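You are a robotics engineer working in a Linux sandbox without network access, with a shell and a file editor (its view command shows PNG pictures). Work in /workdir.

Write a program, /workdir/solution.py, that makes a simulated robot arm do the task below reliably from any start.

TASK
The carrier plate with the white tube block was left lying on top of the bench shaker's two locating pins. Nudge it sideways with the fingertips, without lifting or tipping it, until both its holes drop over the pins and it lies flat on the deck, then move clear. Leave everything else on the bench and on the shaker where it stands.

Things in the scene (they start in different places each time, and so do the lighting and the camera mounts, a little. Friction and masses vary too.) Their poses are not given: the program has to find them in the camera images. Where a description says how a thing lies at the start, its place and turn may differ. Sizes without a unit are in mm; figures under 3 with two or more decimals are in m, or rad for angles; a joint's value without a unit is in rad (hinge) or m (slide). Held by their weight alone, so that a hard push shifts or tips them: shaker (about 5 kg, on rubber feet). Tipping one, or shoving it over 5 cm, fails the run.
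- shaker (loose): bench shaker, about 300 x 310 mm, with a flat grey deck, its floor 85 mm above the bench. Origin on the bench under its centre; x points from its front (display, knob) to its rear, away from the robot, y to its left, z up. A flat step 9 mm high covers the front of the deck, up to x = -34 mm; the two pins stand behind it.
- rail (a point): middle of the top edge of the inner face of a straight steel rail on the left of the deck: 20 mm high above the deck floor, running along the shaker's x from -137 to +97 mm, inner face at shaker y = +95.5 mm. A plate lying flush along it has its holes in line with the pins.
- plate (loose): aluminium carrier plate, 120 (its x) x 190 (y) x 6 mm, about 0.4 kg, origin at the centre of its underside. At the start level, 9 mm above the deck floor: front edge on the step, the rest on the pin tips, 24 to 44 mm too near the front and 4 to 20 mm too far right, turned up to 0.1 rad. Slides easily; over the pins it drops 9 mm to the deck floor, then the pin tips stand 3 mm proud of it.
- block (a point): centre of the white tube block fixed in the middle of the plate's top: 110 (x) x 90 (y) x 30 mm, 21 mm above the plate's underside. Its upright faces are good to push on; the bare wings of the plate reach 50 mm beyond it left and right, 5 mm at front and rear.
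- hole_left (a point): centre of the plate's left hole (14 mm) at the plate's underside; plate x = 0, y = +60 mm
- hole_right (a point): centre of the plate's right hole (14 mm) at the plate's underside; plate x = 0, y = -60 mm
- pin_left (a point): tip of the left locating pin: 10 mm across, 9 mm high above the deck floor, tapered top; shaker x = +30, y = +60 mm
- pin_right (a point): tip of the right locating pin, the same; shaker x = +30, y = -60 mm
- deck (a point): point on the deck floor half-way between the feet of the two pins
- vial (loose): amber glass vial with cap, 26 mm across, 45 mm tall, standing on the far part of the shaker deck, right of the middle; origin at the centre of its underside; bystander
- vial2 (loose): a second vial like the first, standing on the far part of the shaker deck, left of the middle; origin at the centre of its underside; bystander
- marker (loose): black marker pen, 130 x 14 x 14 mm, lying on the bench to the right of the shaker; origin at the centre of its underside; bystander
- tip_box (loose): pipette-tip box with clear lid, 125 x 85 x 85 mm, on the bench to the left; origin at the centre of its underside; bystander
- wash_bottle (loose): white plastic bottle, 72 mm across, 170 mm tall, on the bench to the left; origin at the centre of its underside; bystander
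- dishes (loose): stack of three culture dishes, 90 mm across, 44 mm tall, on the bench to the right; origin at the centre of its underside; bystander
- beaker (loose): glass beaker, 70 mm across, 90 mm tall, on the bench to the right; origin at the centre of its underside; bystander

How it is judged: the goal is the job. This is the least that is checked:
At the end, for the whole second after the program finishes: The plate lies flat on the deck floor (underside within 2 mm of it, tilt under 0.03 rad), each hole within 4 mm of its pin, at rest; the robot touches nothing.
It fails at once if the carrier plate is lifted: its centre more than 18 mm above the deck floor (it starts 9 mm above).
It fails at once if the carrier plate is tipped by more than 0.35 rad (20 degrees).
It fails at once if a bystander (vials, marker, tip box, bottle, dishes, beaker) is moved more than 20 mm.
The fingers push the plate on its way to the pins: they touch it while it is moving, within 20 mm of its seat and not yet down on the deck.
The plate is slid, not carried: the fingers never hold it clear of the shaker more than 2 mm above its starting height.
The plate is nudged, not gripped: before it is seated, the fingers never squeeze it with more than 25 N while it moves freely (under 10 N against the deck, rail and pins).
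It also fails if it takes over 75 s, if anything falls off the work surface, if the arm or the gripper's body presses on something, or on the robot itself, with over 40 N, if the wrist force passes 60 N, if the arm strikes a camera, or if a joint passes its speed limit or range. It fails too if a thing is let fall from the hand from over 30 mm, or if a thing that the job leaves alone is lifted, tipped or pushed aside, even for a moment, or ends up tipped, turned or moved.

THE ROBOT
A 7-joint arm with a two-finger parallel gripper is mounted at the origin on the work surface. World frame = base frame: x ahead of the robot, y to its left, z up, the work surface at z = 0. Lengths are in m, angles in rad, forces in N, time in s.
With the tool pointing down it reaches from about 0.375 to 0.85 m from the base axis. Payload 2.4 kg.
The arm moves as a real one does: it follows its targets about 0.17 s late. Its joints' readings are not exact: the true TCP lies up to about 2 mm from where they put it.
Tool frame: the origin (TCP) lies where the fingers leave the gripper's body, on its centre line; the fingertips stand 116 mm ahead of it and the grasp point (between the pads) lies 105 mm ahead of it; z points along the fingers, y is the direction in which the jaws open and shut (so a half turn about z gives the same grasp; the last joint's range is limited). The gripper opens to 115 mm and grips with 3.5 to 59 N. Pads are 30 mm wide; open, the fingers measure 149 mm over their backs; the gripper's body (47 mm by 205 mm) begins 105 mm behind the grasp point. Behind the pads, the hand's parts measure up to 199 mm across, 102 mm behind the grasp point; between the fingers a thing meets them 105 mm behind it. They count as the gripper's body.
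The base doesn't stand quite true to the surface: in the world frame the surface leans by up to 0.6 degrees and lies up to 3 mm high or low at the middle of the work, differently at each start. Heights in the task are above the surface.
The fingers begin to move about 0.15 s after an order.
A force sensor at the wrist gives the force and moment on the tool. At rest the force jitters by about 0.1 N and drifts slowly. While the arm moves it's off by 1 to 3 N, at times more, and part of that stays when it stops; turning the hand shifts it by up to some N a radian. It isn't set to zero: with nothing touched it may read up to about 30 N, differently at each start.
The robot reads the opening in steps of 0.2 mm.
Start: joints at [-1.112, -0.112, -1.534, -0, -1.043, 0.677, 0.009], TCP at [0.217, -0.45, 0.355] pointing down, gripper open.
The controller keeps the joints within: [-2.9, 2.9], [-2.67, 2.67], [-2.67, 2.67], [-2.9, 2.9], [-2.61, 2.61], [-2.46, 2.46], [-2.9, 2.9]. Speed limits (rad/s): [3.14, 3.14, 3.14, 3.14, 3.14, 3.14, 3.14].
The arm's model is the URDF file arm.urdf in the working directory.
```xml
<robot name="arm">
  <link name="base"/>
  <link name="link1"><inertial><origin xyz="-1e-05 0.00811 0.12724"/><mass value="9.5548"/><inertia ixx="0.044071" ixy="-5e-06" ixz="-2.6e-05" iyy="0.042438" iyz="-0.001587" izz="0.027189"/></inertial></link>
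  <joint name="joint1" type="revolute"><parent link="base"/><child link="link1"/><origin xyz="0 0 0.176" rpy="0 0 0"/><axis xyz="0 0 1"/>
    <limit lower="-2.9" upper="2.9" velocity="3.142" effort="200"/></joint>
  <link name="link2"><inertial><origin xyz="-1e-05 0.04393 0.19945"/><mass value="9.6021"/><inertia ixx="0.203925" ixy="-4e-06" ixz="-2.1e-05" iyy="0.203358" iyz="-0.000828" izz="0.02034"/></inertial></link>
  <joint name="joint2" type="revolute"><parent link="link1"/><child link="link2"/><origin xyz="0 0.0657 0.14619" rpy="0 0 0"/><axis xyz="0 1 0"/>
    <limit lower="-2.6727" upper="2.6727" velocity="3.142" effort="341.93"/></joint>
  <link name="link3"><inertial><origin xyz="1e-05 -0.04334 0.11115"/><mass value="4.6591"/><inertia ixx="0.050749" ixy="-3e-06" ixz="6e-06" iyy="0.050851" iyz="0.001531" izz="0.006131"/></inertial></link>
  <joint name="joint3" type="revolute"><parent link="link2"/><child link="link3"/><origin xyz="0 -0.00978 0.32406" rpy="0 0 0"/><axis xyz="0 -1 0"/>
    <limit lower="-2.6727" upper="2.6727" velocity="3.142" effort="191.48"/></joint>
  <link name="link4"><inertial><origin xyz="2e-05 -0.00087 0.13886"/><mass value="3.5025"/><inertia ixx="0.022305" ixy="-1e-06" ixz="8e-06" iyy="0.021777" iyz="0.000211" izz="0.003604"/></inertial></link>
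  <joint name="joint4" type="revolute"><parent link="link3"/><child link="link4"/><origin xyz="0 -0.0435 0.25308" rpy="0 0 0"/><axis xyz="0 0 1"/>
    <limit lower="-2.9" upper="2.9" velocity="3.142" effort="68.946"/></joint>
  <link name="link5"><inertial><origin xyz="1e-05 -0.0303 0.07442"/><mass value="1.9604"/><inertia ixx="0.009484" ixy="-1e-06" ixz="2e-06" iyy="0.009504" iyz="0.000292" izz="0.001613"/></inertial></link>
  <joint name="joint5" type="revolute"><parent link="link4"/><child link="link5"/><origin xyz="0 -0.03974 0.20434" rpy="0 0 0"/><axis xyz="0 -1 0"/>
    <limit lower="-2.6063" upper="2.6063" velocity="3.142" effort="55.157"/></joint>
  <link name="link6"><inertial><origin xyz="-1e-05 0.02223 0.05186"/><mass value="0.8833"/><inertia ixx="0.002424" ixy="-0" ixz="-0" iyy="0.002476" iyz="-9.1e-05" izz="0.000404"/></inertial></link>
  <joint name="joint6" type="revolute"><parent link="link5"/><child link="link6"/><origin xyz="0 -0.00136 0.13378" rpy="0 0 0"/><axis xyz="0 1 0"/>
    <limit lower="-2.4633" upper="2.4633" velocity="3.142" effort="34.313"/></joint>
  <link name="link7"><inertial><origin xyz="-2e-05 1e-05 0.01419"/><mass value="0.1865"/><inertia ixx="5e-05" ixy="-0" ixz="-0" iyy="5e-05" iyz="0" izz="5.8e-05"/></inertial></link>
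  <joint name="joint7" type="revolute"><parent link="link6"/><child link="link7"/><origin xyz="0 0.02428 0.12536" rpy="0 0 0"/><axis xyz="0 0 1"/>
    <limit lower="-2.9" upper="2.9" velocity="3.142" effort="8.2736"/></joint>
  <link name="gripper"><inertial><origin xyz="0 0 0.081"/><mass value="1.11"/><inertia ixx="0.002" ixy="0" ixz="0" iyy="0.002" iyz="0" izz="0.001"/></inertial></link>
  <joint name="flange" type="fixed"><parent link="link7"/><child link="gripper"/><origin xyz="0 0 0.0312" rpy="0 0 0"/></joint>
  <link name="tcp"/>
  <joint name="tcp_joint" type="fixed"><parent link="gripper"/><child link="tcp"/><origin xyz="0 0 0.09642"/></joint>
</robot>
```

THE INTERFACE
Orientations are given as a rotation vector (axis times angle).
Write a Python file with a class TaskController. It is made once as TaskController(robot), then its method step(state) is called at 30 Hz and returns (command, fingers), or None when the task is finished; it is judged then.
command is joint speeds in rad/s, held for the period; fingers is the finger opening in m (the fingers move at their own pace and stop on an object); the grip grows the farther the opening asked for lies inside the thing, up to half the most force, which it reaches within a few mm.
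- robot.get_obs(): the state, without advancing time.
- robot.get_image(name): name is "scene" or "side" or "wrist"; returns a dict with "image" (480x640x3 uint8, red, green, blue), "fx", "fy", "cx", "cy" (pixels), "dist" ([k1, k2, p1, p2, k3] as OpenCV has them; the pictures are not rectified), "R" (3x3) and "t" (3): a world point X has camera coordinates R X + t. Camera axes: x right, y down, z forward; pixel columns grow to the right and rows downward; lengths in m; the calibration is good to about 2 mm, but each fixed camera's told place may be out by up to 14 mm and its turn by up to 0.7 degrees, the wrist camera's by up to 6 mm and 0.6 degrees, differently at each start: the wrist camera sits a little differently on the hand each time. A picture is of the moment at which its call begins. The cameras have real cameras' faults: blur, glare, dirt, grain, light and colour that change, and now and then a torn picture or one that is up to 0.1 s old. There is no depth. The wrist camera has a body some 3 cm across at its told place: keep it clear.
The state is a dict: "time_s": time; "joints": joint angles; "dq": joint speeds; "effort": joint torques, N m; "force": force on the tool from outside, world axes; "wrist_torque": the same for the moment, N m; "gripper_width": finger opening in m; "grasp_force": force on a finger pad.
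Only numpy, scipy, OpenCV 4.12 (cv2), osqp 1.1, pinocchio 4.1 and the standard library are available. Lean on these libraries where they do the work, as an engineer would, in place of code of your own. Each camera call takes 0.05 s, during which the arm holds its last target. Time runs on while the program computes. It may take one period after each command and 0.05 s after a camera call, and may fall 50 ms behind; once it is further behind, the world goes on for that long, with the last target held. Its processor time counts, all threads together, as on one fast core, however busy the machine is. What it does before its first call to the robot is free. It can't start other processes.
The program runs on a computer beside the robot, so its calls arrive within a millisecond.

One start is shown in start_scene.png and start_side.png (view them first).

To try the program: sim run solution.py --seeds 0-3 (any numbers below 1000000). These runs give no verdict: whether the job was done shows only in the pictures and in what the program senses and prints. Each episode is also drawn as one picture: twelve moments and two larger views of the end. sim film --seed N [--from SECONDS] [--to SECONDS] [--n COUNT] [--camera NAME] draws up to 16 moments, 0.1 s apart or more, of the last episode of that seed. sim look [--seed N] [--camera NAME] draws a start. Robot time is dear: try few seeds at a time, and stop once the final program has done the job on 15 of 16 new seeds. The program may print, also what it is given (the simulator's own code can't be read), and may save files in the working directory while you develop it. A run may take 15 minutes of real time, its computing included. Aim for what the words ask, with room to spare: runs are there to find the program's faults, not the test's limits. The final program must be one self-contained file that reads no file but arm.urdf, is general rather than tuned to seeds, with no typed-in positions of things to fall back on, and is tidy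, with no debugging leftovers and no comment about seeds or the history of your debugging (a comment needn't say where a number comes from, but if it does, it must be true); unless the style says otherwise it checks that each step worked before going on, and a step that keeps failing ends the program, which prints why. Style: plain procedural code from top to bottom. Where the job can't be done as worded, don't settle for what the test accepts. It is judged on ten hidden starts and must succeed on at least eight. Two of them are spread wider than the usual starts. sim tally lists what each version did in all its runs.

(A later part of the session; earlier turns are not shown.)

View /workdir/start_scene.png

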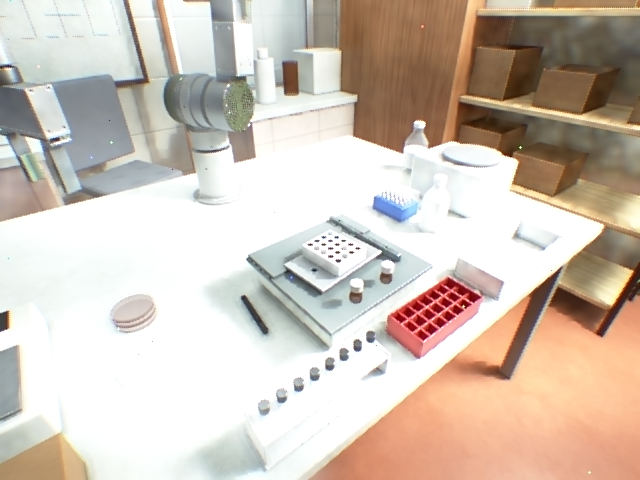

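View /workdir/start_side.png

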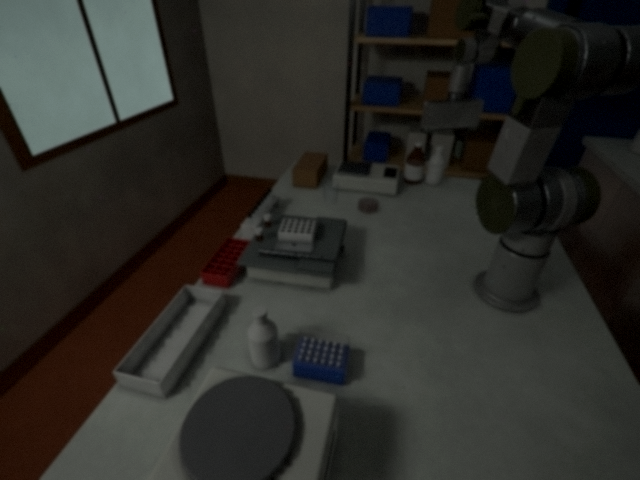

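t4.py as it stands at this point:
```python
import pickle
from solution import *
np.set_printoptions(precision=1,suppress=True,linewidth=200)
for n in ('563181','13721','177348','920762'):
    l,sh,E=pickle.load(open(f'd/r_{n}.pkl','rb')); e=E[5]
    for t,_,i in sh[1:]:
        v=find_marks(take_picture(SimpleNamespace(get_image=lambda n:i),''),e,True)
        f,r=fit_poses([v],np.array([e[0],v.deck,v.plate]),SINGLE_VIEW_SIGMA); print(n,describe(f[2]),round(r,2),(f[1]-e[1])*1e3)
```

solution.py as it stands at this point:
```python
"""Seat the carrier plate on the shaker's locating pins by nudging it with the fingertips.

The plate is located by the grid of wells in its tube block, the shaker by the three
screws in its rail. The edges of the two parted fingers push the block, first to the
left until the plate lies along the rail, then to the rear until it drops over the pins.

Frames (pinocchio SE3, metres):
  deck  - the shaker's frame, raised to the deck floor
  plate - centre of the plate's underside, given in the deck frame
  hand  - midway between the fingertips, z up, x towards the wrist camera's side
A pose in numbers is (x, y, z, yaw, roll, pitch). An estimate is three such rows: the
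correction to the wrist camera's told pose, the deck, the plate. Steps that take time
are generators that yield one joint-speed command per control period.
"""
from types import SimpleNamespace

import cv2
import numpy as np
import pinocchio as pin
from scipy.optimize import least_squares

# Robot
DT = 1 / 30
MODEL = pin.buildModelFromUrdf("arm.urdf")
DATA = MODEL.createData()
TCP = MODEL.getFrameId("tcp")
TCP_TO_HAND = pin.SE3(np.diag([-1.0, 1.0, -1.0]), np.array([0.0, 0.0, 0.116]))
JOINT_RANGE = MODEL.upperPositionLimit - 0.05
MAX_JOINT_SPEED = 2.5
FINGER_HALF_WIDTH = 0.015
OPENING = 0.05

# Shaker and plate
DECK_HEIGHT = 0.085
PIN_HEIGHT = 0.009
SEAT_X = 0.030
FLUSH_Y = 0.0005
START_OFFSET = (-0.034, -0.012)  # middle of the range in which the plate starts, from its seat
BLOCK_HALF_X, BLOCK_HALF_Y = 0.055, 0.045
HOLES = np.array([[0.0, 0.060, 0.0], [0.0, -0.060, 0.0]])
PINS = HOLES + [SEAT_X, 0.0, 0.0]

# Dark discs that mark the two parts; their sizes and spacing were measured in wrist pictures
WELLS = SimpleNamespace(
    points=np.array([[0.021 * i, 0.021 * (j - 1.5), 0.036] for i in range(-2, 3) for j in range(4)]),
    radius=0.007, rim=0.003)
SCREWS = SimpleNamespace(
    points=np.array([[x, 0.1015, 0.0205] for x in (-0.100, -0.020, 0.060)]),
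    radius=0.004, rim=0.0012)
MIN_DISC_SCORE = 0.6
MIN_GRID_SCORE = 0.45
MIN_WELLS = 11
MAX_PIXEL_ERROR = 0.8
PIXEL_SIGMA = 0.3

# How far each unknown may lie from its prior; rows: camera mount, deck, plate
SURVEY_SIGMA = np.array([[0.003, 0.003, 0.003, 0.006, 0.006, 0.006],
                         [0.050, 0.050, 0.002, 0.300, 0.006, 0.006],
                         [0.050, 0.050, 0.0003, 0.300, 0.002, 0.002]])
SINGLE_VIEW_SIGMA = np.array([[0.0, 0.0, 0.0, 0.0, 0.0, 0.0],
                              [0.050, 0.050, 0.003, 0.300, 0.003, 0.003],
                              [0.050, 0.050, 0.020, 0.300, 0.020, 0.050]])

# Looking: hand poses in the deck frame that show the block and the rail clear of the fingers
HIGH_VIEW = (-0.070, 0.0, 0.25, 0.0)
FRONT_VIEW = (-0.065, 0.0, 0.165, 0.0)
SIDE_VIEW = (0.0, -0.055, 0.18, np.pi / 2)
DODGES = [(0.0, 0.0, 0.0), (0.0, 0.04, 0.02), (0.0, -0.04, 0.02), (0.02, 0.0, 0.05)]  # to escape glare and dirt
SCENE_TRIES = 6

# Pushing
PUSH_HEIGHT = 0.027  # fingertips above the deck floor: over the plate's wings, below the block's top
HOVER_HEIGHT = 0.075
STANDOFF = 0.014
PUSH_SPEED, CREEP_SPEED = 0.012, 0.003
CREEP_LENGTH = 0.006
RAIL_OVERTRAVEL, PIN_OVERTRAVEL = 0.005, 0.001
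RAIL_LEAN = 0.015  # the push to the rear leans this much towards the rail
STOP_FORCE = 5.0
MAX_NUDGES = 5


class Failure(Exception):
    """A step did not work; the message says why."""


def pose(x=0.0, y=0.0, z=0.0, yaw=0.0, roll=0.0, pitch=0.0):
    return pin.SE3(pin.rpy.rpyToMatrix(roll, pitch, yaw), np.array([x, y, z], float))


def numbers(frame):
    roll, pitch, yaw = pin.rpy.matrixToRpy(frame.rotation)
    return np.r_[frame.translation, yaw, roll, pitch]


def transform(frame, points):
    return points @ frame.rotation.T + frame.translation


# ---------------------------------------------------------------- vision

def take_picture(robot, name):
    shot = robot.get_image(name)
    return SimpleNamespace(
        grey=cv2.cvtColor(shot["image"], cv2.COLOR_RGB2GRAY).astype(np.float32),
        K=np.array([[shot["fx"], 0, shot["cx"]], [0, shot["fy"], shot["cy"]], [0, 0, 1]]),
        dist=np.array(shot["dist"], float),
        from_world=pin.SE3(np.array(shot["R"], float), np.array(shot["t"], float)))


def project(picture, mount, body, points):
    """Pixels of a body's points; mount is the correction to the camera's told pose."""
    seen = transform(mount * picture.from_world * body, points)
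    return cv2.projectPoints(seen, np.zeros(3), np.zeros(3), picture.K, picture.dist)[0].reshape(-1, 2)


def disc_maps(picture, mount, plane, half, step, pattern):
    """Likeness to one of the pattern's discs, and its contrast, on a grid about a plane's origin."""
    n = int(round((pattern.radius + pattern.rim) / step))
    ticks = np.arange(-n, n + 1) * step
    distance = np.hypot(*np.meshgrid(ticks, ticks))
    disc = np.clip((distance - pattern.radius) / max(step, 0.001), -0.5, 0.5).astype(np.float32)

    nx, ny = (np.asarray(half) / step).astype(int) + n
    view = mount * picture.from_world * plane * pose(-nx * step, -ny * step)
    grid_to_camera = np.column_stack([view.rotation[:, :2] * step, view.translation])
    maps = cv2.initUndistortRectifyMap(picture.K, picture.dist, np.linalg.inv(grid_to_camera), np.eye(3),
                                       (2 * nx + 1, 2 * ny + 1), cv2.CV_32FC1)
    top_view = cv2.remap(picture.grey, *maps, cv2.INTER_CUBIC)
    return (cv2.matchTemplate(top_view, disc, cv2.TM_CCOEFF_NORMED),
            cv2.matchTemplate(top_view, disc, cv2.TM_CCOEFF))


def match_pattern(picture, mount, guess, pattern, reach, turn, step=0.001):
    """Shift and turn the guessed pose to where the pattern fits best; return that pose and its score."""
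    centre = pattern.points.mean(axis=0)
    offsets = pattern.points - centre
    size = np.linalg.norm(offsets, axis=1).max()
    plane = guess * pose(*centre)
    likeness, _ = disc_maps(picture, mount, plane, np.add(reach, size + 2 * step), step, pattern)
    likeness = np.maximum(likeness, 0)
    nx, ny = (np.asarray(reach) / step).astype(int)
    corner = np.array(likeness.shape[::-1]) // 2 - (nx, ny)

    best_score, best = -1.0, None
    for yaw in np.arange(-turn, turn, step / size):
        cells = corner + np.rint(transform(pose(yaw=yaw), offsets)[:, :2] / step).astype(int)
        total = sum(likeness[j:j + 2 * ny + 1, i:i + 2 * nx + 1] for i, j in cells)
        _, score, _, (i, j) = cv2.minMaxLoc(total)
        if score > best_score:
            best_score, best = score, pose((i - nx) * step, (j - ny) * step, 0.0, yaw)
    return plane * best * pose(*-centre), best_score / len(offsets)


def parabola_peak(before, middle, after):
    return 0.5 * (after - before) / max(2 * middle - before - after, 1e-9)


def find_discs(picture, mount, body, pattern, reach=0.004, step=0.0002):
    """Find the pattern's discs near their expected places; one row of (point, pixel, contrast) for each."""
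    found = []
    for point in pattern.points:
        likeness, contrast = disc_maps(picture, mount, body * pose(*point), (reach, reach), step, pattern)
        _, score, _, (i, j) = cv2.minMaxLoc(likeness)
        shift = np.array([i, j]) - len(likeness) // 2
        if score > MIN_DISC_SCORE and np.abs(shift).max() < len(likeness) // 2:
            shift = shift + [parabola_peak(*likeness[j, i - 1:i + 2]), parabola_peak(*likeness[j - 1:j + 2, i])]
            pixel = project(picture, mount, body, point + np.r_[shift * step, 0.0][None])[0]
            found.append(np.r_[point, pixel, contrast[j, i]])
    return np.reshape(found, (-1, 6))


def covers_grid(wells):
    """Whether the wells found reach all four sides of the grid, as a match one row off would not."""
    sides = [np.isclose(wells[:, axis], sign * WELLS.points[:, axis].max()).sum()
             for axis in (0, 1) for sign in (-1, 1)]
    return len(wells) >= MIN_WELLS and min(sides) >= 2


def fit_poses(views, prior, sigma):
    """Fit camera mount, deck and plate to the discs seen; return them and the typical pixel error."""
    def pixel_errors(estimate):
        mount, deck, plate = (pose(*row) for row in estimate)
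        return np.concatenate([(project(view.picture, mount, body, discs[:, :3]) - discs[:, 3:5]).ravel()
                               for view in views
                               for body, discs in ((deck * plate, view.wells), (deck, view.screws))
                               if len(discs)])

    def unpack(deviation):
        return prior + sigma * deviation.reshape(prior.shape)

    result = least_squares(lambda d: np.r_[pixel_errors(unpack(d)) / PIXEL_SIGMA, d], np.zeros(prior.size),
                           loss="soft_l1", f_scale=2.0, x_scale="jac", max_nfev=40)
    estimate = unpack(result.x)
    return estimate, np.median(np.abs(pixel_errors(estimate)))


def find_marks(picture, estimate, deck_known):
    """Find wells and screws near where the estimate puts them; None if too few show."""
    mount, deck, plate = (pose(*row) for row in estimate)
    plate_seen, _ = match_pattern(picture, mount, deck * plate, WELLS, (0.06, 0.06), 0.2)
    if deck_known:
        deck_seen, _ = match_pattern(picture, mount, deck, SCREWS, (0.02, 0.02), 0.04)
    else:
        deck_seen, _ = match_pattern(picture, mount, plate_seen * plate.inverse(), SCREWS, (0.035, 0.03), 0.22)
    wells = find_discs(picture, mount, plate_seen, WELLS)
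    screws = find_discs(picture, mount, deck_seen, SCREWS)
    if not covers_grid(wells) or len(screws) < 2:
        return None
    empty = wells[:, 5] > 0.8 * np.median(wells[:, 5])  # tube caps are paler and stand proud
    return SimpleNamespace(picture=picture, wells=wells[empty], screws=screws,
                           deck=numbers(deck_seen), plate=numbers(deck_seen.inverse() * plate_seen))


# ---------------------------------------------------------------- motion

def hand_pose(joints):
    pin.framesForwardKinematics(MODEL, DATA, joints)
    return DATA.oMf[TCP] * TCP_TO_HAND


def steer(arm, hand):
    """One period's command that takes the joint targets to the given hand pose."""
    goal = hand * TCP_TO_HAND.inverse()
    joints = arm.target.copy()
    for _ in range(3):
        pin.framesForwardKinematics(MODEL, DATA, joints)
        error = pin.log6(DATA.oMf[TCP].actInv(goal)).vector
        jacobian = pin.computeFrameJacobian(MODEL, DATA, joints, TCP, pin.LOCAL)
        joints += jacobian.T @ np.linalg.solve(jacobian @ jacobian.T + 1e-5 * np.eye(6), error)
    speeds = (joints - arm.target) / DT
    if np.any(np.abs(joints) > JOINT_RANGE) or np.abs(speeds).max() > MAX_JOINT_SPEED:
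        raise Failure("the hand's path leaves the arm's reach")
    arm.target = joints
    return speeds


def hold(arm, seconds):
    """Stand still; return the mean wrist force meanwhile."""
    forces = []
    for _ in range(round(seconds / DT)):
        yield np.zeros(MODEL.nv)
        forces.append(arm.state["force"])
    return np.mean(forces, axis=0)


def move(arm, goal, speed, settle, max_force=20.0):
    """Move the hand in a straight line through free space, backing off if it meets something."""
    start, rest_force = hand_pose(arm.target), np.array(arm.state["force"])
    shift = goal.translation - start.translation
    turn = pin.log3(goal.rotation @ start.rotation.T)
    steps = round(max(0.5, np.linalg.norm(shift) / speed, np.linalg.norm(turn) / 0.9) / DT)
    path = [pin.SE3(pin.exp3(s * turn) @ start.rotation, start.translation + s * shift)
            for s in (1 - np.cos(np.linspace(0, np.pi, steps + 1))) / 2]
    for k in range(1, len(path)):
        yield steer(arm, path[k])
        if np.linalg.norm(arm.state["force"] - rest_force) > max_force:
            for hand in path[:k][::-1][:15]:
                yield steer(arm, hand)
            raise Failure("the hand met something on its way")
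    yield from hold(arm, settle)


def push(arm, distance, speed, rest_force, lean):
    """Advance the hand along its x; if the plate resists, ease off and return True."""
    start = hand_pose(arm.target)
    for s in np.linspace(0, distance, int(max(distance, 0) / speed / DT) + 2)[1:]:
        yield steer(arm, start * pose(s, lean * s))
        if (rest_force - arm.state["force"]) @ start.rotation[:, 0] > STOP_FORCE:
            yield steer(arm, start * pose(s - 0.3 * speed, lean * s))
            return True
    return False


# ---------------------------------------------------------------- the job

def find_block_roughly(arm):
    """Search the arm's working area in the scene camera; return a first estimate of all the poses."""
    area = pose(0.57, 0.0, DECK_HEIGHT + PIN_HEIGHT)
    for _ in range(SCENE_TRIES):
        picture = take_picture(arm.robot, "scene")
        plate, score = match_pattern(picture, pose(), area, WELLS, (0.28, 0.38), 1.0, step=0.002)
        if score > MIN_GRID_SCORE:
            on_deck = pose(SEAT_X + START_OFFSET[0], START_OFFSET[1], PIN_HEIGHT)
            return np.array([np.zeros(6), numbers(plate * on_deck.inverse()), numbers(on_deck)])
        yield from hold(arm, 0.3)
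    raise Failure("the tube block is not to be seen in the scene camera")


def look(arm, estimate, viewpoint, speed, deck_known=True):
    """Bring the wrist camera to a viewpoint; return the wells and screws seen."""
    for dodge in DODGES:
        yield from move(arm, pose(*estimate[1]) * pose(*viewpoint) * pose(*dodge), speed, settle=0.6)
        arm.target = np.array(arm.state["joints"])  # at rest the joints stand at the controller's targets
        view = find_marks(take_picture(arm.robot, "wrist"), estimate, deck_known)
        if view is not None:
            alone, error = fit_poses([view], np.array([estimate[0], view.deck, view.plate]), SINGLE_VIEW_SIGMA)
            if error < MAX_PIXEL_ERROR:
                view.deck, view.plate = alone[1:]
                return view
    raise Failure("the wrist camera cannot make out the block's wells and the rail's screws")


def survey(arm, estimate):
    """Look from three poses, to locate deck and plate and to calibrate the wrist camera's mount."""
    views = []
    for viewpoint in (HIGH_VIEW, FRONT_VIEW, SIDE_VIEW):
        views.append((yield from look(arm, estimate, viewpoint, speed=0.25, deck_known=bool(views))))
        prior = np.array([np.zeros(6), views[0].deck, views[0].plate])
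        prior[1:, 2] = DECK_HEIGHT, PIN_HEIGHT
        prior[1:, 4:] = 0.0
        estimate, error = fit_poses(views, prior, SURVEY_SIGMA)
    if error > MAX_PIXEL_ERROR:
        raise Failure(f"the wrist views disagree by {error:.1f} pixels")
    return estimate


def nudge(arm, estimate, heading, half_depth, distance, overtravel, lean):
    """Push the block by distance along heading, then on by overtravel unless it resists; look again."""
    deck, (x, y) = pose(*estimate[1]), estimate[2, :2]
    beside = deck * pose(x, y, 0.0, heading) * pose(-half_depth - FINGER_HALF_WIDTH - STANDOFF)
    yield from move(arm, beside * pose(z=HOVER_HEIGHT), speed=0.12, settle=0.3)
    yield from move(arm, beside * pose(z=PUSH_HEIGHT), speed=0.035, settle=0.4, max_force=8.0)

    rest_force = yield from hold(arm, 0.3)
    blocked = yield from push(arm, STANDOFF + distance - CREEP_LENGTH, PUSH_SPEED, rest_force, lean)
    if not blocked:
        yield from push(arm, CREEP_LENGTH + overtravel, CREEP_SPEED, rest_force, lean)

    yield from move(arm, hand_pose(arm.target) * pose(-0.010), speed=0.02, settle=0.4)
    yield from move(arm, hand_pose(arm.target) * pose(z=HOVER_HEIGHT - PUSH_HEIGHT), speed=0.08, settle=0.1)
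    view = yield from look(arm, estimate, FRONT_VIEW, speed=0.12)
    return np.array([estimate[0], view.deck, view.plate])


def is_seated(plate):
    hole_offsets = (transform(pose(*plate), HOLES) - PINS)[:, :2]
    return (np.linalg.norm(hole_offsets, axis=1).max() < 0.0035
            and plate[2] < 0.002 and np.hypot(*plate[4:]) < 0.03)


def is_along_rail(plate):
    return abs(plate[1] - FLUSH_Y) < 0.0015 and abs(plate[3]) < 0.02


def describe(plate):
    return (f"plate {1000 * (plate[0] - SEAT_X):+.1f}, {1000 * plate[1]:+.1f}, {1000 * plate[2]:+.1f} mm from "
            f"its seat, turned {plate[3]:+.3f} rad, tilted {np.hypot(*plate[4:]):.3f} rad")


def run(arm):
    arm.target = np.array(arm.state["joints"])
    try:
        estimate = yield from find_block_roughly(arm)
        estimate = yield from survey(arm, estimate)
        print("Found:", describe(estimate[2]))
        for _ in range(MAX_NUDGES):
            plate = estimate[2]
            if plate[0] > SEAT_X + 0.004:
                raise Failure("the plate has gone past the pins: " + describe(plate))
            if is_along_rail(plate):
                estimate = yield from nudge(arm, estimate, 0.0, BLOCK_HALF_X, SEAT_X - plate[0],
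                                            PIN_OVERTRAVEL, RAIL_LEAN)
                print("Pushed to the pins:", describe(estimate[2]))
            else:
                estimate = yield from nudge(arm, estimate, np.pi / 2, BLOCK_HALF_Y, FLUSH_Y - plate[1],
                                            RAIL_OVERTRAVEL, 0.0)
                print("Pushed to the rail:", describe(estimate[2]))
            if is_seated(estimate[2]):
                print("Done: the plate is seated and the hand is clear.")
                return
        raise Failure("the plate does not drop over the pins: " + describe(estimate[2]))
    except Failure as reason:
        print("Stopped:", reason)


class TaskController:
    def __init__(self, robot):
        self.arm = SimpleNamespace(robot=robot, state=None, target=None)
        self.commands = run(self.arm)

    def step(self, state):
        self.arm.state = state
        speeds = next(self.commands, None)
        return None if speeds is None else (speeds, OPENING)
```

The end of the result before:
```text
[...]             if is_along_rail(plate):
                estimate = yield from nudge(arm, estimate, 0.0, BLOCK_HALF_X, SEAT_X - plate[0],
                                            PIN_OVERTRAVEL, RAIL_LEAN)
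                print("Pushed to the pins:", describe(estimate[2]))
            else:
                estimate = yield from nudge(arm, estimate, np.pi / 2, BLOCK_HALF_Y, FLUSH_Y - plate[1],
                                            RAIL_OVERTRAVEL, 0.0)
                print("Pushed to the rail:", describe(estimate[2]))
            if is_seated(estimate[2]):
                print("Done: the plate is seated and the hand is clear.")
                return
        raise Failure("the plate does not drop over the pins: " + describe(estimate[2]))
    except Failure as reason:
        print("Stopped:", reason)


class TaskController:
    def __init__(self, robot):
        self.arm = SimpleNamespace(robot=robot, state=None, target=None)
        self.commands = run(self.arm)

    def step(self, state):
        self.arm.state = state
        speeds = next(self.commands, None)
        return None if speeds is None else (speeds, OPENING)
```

```bash
cd /workdir; python3 - <<'E'
s=open('solution.py').read()
s=s.replace('WELLS, (0.06, 0.06), 0.2)','WELLS, (0.08, 0.08), 0.2)').replace('''(deck, view.screws))
                               if len(discs)])''','(deck, view.screws))])')
open('solution.py','w').write(s)
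E
python3 t4.py | tail -2; sim run solution.py --seeds 1000-1007
```

```text
920762 plate -31.4, +0.5, +8.8 mm from its seat, turned +0.003 rad, tilted 0.001 rad 0.02 [ 0.  -0.5  0.  -0.5  0.   0. ]
920762 plate +1.9, -0.0, -0.1 mm from its seat, turned -0.001 rad, tilted 0.001 rad 0.01 [ 0.1 -0.5 -0.1 -0.1  0.   0.1]
seed 1000: ran (31.36 s, 0.06 s of it while the program computed)
  peaks (forces smoothed over 0.04 s; joint_speed as a share of its limit): {'wrist_N': 5.77, 'joint_speed': 0.49}
  printed:
    Found: plate -33.9, -16.6, +9.1 mm from its seat, turned +0.048 rad, tilted 0.000 rad
    Pushed to the rail: plate -32.4, +0.6, +9.5 mm from its seat, turned -0.000 rad, tilted 0.003 rad
    Pushed to the pins: plate +1.8, -0.2, +0.8 mm from its seat, turned -0.002 rad, tilted 0.004 rad
    Done: the plate is seated and the hand is clear.
seed 1001: ran (32.52 s, 0.06 s of it while the program computed)
  peaks (forces smoothed over 0.04 s; joint_speed as a share of its limit): {'wrist_N': 5.61, 'joint_speed': 0.47}
  printed:
    Found: plate -42.3, -16.8, +8.9 mm from its seat, turned -0.079 rad, tilted 0.000 rad
    Pushed to the rail: plate -47.0, +0.5, +8.9 mm from its seat, turned +0.002 rad, tilted 0.004 rad
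    Pushed to the pins: plate +2.1, +0.0, -0.1 mm from its seat, turned +0.001 rad, tilted 0.003 rad
    Done: the plate is seated and the hand is clear.
seed 1002: ran (31.9 s)
  peaks (forces smoothed over 0.04 s; joint_speed as a share of its limit): {'wrist_N': 5.49, 'joint_speed': 0.48}
  printed:
    Found: plate -37.0, -11.0, +9.1 mm from its seat, turned -0.075 rad, tilted 0.000 rad
    Pushed to the rail: plate -41.6, +0.6, +9.1 mm from its seat, turned +0.000 rad, tilted 0.007 rad
    Pushed to the pins: plate +2.2, -0.3, +0.2 mm from its seat, turned -0.001 rad, tilted 0.002 rad
    Done: the plate is seated and the hand is clear.
seed 1003: ran (30.13 s, 0.07 s of it while the program computed)
  peaks (forces smoothed over 0.04 s; joint_speed as a share of its limit): {'wrist_N': 5.49, 'joint_speed': 0.47}
  printed:
    Found: plate -28.8, -8.3, +8.9 mm from its seat, turned +0.020 rad, tilted 0.000 rad
    Pushed to the rail: plate -28.7, +0.4, +8.9 mm from its seat, turned +0.004 rad, tilted 0.005 rad
    Pushed to the pins: plate +2.1, -0.1, -0.1 mm from its seat, turned -0.000 rad, tilted 0.003 rad
    Done: the plate is seated and the hand is clear.
seed 1004: ran (30.35 s, 0.05 s of it while the program computed)
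  peaks (forces smoothed over 0.04 s; joint_speed as a share of its limit): {'wrist_N': 6.03, 'joint_speed': 0.47}
  printed:
    Found: plate -31.5, -6.7, +9.0 mm from its seat, turned +0.012 rad, tilted 0.000 rad
    Pushed to the rail: plate -31.8, +0.2, +9.2 mm from its seat, turned +0.003 rad, tilted 0.002 rad
    Pushed to the pins: plate +2.1, -0.2, +0.2 mm from its seat, turned -0.000 rad, tilted 0.003 rad
    Done: the plate is seated and the hand is clear.
seed 1005: ran (30.17 s, 0.07 s of it while the program computed)
  peaks (forces smoothed over 0.04 s; joint_speed as a share of its limit): {'wrist_N': 5.51, 'joint_speed': 0.49}
  printed:
    Found: plate -27.1, -4.4, +9.0 mm from its seat, turned +0.000 rad, tilted 0.000 rad
    Pushed to the rail: plate -27.2, +0.6, +9.0 mm from its seat, turned +0.000 rad, tilted 0.005 rad
    Pushed to the pins: plate +2.1, -0.4, -0.1 mm from its seat, turned +0.002 rad, tilted 0.004 rad
    Done: the plate is seated and the hand is clear.
seed 1006: ran (30.96 s, 0.06 s of it while the program computed)
  peaks (forces smoothed over 0.04 s; joint_speed as a share of its limit): {'wrist_N': 5.86, 'joint_speed': 0.48}
  printed:
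    Found: plate -28.3, -14.6, +8.9 mm from its seat, turned -0.030 rad, tilted 0.000 rad
    Pushed to the rail: plate -29.4, +0.6, +8.8 mm from its seat, turned -0.001 rad, tilted 0.005 rad
    Pushed to the pins: plate +2.0, -0.1, +0.2 mm from its seat, turned -0.001 rad, tilted 0.006 rad
    Done: the plate is seated and the hand is clear.
seed 1007: ran (30.91 s, 0.07 s of it while the program computed)
  peaks (forces smoothed over 0.04 s; joint_speed as a share of its limit): {'wrist_N': 5.79, 'joint_speed': 0.49}
  printed:
    Found: plate -32.6, -5.6, +9.0 mm from its seat, turned -0.063 rad, tilted 0.000 rad
    Pushed to the rail: plate -34.8, +0.6, +9.5 mm from its seat, turned -0.002 rad, tilted 0.003 rad
    Pushed to the pins: plate +1.2, -0.1, +0.6 mm from its seat, turned -0.003 rad, tilted 0.000 rad
    Done: the plate is seated and the hand is clear.
seed 1000 drawn, picture: /workdir/pics/film_17_1000.png
seed 1001 drawn, picture: /workdir/pics/film_17_1001.png
seed 1002 drawn, picture: /workdir/pics/film_17_1002.png
seed 1003 drawn, picture: /workdir/pics/film_17_1003.png
seed 1004 drawn, picture: /workdir/pics/film_17_1004.png
seed 1005 drawn, picture: /workdir/pics/film_17_1005.png
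seed 1006 drawn, picture: /workdir/pics/film_17_1006.png
seed 1007 drawn, picture: /workdir/pics/film_17_1007.png
8 run
```

```bash
cd /workdir; sim run solution.py --seeds 1008-1015; python3 - <<'E'
import cv2,numpy as np,glob
o=[]
for s in range(1000,1016):
    im=cv2.imread(glob.glob(f'pics/film_*_{s}.png')[0]); o.append(im[675:975,60:540])
cv2.imwrite('m.png',np.vstack([np.hstack(o[i:i+4]) for i in range(0,16,4)]))
o=[]
for s in range(1000,1016):
    im=cv2.imread(glob.glob(f'pics/film_*_{s}.png')[0]); a,b=im[60:200,40:280],im[510:650,940:1180]
    o.append(np.hstack([a,b,cv2.absdiff(a,b)*2]))
cv2.imwrite('m1.png',np.vstack([np.hstack(o[i:i+2]) for i in range(0,16,2)]))
E
sim tally
```

View /workdir/m.png

View /workdir/m1.png

```text
seed 1008: ran (30.67 s, 0.13 s of it while the program computed)
  peaks (forces smoothed over 0.04 s; joint_speed as a share of its limit): {'wrist_N': 5.84, 'joint_speed': 0.46}
  printed:
    Found: plate -24.5, -6.5, +9.0 mm from its seat, turned -0.097 rad, tilted 0.000 rad
    Pushed to the rail: plate -29.2, +0.5, +9.1 mm from its seat, turned -0.001 rad, tilted 0.004 rad
    Pushed to the pins: plate +2.1, -0.2, +0.1 mm from its seat, turned -0.001 rad, tilted 0.006 rad
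    Done: the plate is seated and the hand is clear.
seed 1009: ran (30.82 s, 0.09 s of it while the program computed)
  peaks (forces smoothed over 0.04 s; joint_speed as a share of its limit): {'wrist_N': 5.75, 'joint_speed': 0.48}
  printed:
    Found: plate -27.6, -10.3, +8.9 mm from its seat, turned -0.001 rad, tilted 0.000 rad
    Pushed to the rail: plate -27.9, +0.5, +8.9 mm from its seat, turned +0.002 rad, tilted 0.003 rad
    Pushed to the pins: plate +1.4, -0.0, -0.1 mm from its seat, turned +0.001 rad, tilted 0.006 rad
    Done: the plate is seated and the hand is clear.
seed 1010: ran (30.68 s, 0.08 s of it while the program computed)
  peaks (forces smoothed over 0.04 s; joint_speed as a share of its limit): {'wrist_N': 5.96, 'joint_speed': 0.48}
  printed:
    Found: plate -27.0, -8.1, +9.0 mm from its seat, turned +0.013 rad, tilted 0.000 rad
    Pushed to the rail: plate -26.8, +0.6, +9.1 mm from its seat, turned -0.000 rad, tilted 0.004 rad
    Pushed to the pins: plate +2.2, -0.1, +0.4 mm from its seat, turned -0.000 rad, tilted 0.004 rad
    Done: the plate is seated and the hand is clear.
seed 1011: ran (31.98 s, 0.12 s of it while the program computed)
  peaks (forces smoothed over 0.04 s; joint_speed as a share of its limit): {'wrist_N': 5.39, 'joint_speed': 0.49}
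  printed:
    Found: plate -42.0, -13.7, +9.0 mm from its seat, turned +0.097 rad, tilted 0.000 rad
    Pushed to the rail: plate -37.9, +0.5, +9.1 mm from its seat, turned +0.001 rad, tilted 0.003 rad
    Pushed to the pins: plate +1.2, -0.2, +0.2 mm from its seat, turned +0.001 rad, tilted 0.001 rad
    Done: the plate is seated and the hand is clear.
seed 1012: ran (31.69 s, 0.09 s of it while the program computed)
  peaks (forces smoothed over 0.04 s; joint_speed as a share of its limit): {'wrist_N': 5.77, 'joint_speed': 0.47}
  printed:
    Found: plate -34.1, -9.2, +9.1 mm from its seat, turned -0.074 rad, tilted 0.000 rad
    Pushed to the rail: plate -38.5, +0.7, +9.3 mm from its seat, turned -0.000 rad, tilted 0.002 rad
    Pushed to the pins: plate +2.0, -0.0, +0.5 mm from its seat, turned -0.001 rad, tilted 0.003 rad
    Done: the plate is seated and the hand is clear.
seed 1013: ran (31.34 s, 0.11 s of it while the program computed)
  peaks (forces smoothed over 0.04 s; joint_speed as a share of its limit): {'wrist_N': 5.64, 'joint_speed': 0.48}
  printed:
    Found: plate -29.5, -16.0, +8.9 mm from its seat, turned +0.015 rad, tilted 0.000 rad
    Pushed to the rail: plate -28.5, +0.7, +8.7 mm from its seat, turned -0.001 rad, tilted 0.000 rad
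    Pushed to the pins: plate +1.9, -0.4, -0.2 mm from its seat, turned +0.001 rad, tilted 0.003 rad
    Done: the plate is seated and the hand is clear.
seed 1014: ran (32.27 s, 0.17 s of it while the program computed)
  peaks (forces smoothed over 0.04 s; joint_speed as a share of its limit): {'wrist_N': 5.88, 'joint_speed': 0.47}
  printed:
    Found: plate -33.7, -16.1, +9.1 mm from its seat, turned +0.030 rad, tilted 0.000 rad
    Pushed to the rail: plate -32.5, +0.5, +9.2 mm from its seat, turned -0.001 rad, tilted 0.005 rad
    Pushed to the pins: plate +2.0, -0.4, +0.7 mm from its seat, turned -0.001 rad, tilted 0.007 rad
    Done: the plate is seated and the hand is clear.
seed 1015: ran (32.37 s, 0.11 s of it while the program computed)
  peaks (forces smoothed over 0.04 s; joint_speed as a share of its limit): {'wrist_N': 5.72, 'joint_speed': 0.48}
  printed:
    Found: plate -43.6, -17.7, +8.9 mm from its seat, turned +0.038 rad, tilted 0.000 rad
    Pushed to the rail: plate -40.9, +0.3, +8.9 mm from its seat, turned -0.004 rad, tilted 0.004 rad
    Pushed to the pins: plate +0.8, -0.8, +0.0 mm from its seat, turned -0.004 rad, tilted 0.003 rad
    Done: the plate is seated and the hand is clear.
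seed 1008 drawn, picture: /workdir/pics/film_25_1008.png
seed 1009 drawn, picture: /workdir/pics/film_25_1009.png
seed 1010 drawn, picture: /workdir/pics/film_25_1010.png
seed 1011 drawn, picture: /workdir/pics/film_25_1011.png
seed 1012 drawn, picture: /workdir/pics/film_25_1012.png
seed 1013 drawn, picture: /workdir/pics/film_25_1013.png
seed 1014 drawn, picture: /workdir/pics/film_25_1014.png
seed 1015 drawn, picture: /workdir/pics/film_25_1015.png
8 run
version 1, e0.py: 1 runs, on seeds 0; peak wrist force 1 N, highest fall 0 mm, largest shift of a thing to be left alone 0 mm
version 2, e1.py: 2 runs, on seeds 0-1; peak wrist force 1 N, highest fall 0 mm, largest shift of a thing to be left alone 0 mm
version 3, dev.py: 2 runs, on seeds 0-1; peak wrist force 6 N, highest fall 2 mm, largest shift of a thing to be left alone 0 mm
version 4, dev.py: 4 runs, on seeds 8,27-28,34; peak wrist force 6 N, highest fall 2 mm, largest shift of a thing to be left alone 0 mm
version 5, solution.py as it stands: 16 runs, on seeds 1000-1015; peak wrist force 6 N, highest fall 2 mm, largest shift of a thing to be left alone 0 mm
```

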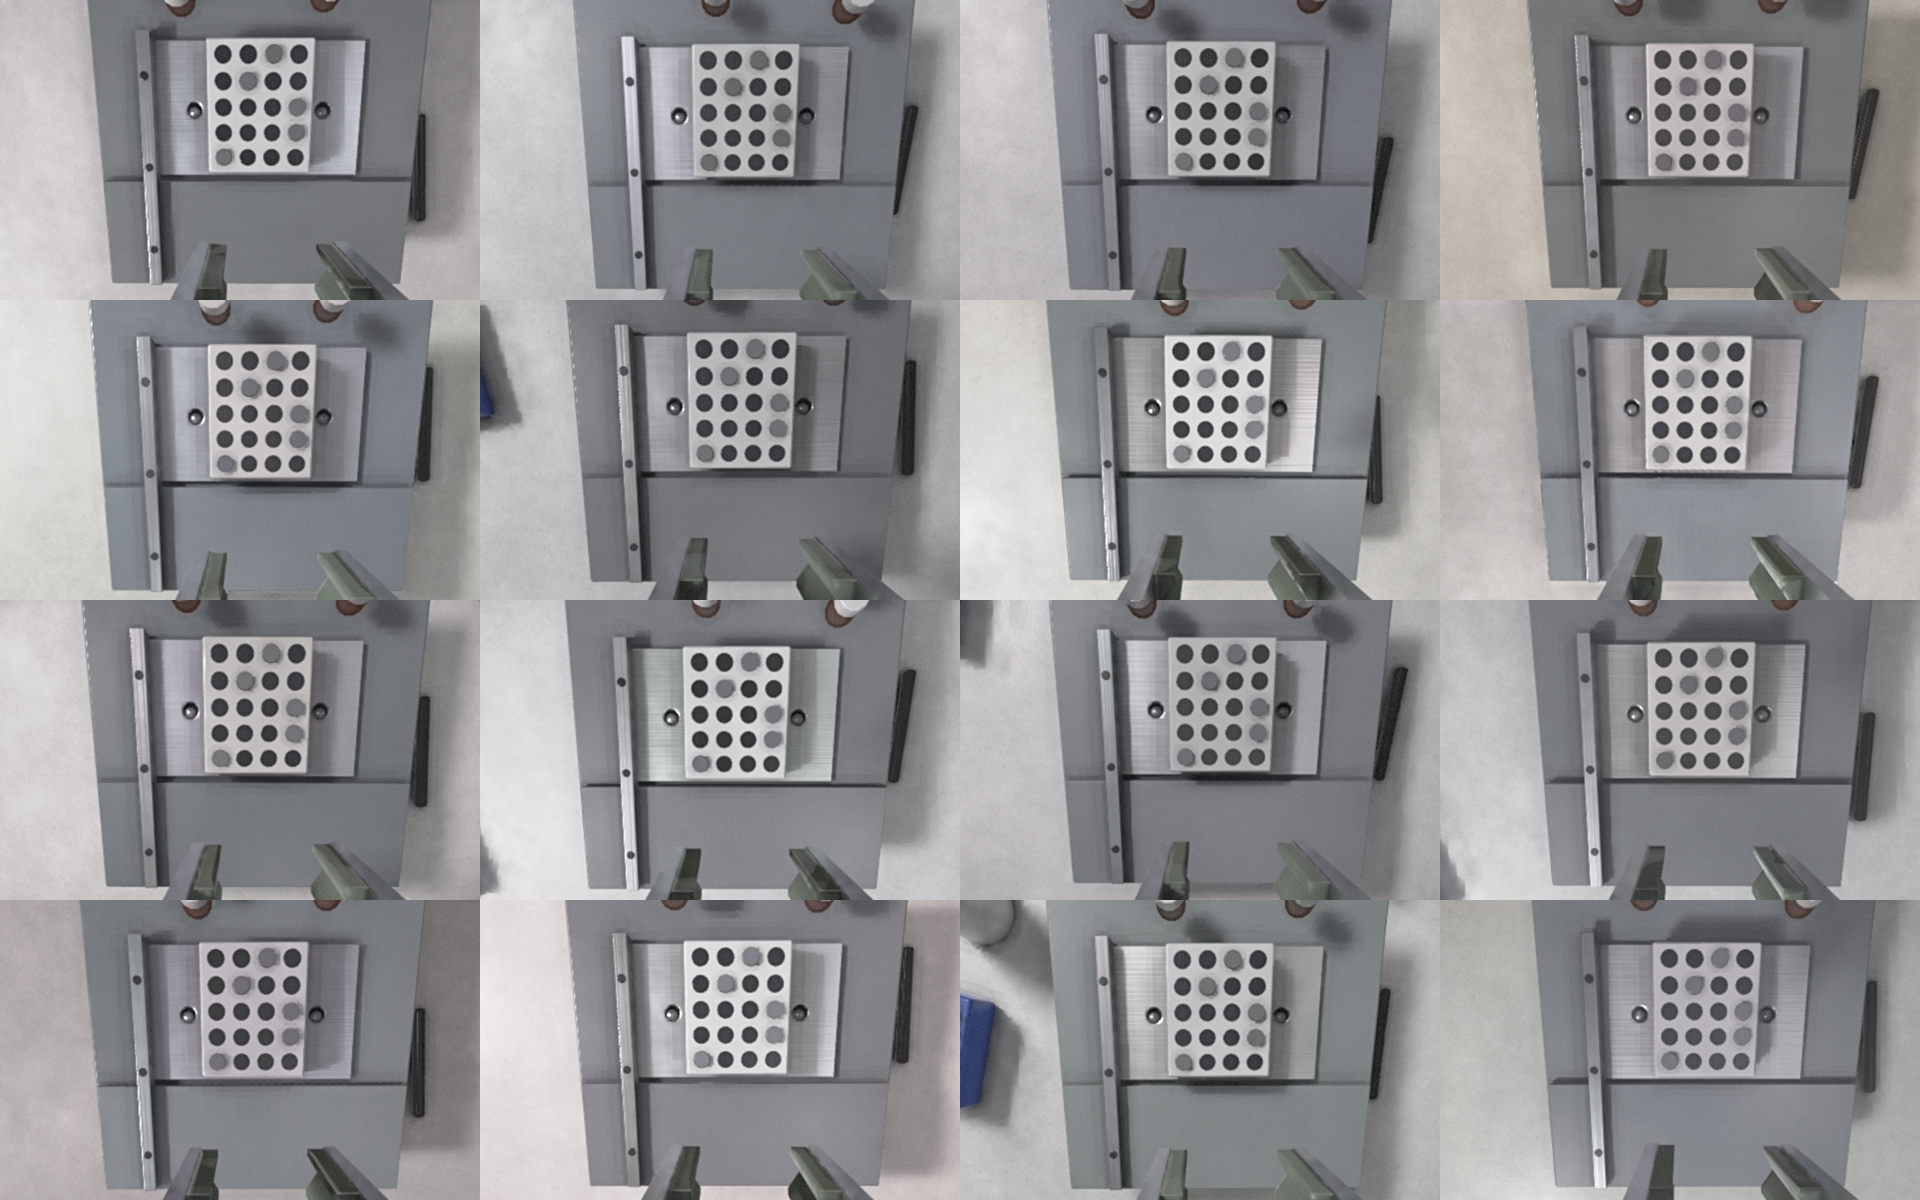

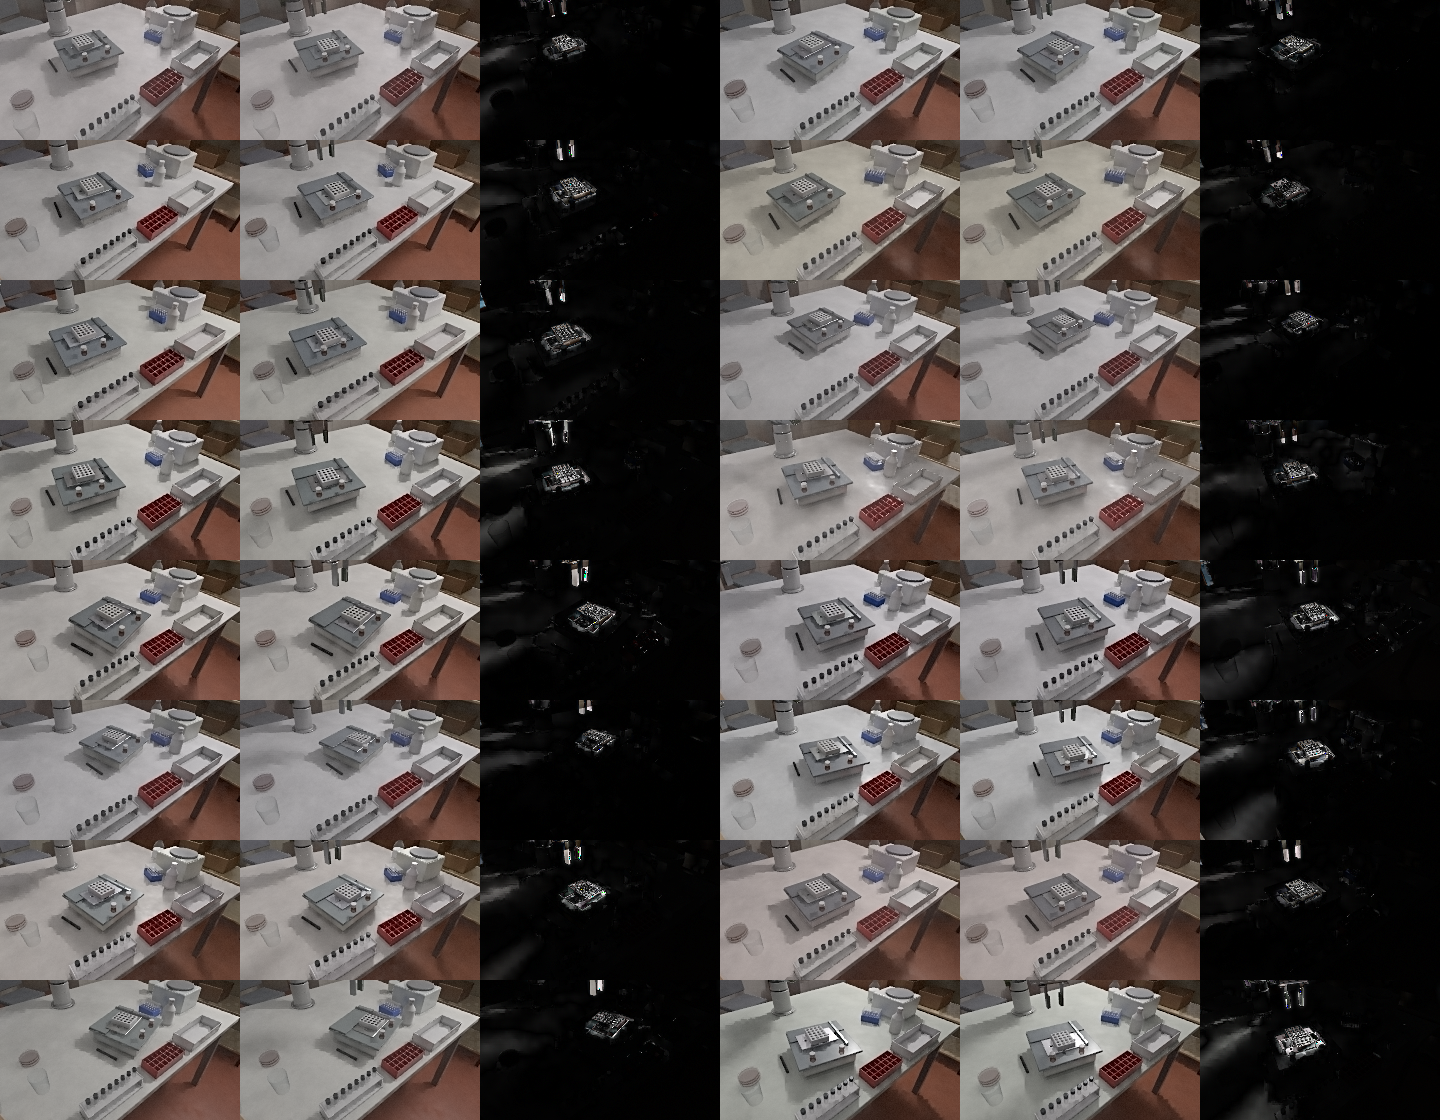

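```bash
cd /workdir; p=$(sim film --seed 1003 --from 23.4 --to 25.8 --n 16 --camera wrist | grep -o '/workdir/.*png'); cp $p m.png; mkdir -p scratch; mv a?.py t?.py e?.py tail.py dev.py vis.py d m0.png m1.png scratch/; ls
```

View /workdir/m.png

```text
arm.urdf
m.png
pics
scratch
solution.py
start_scene.png
start_side.png
```

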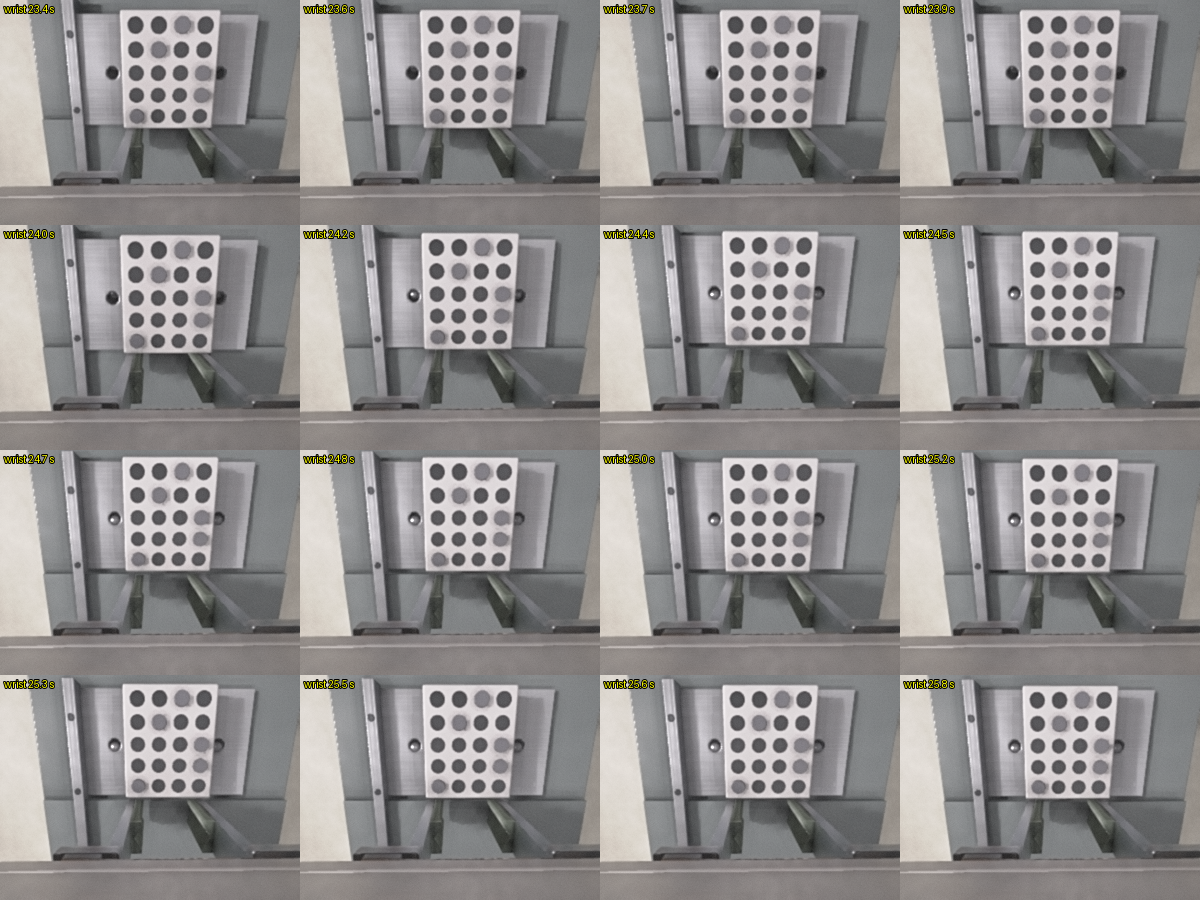

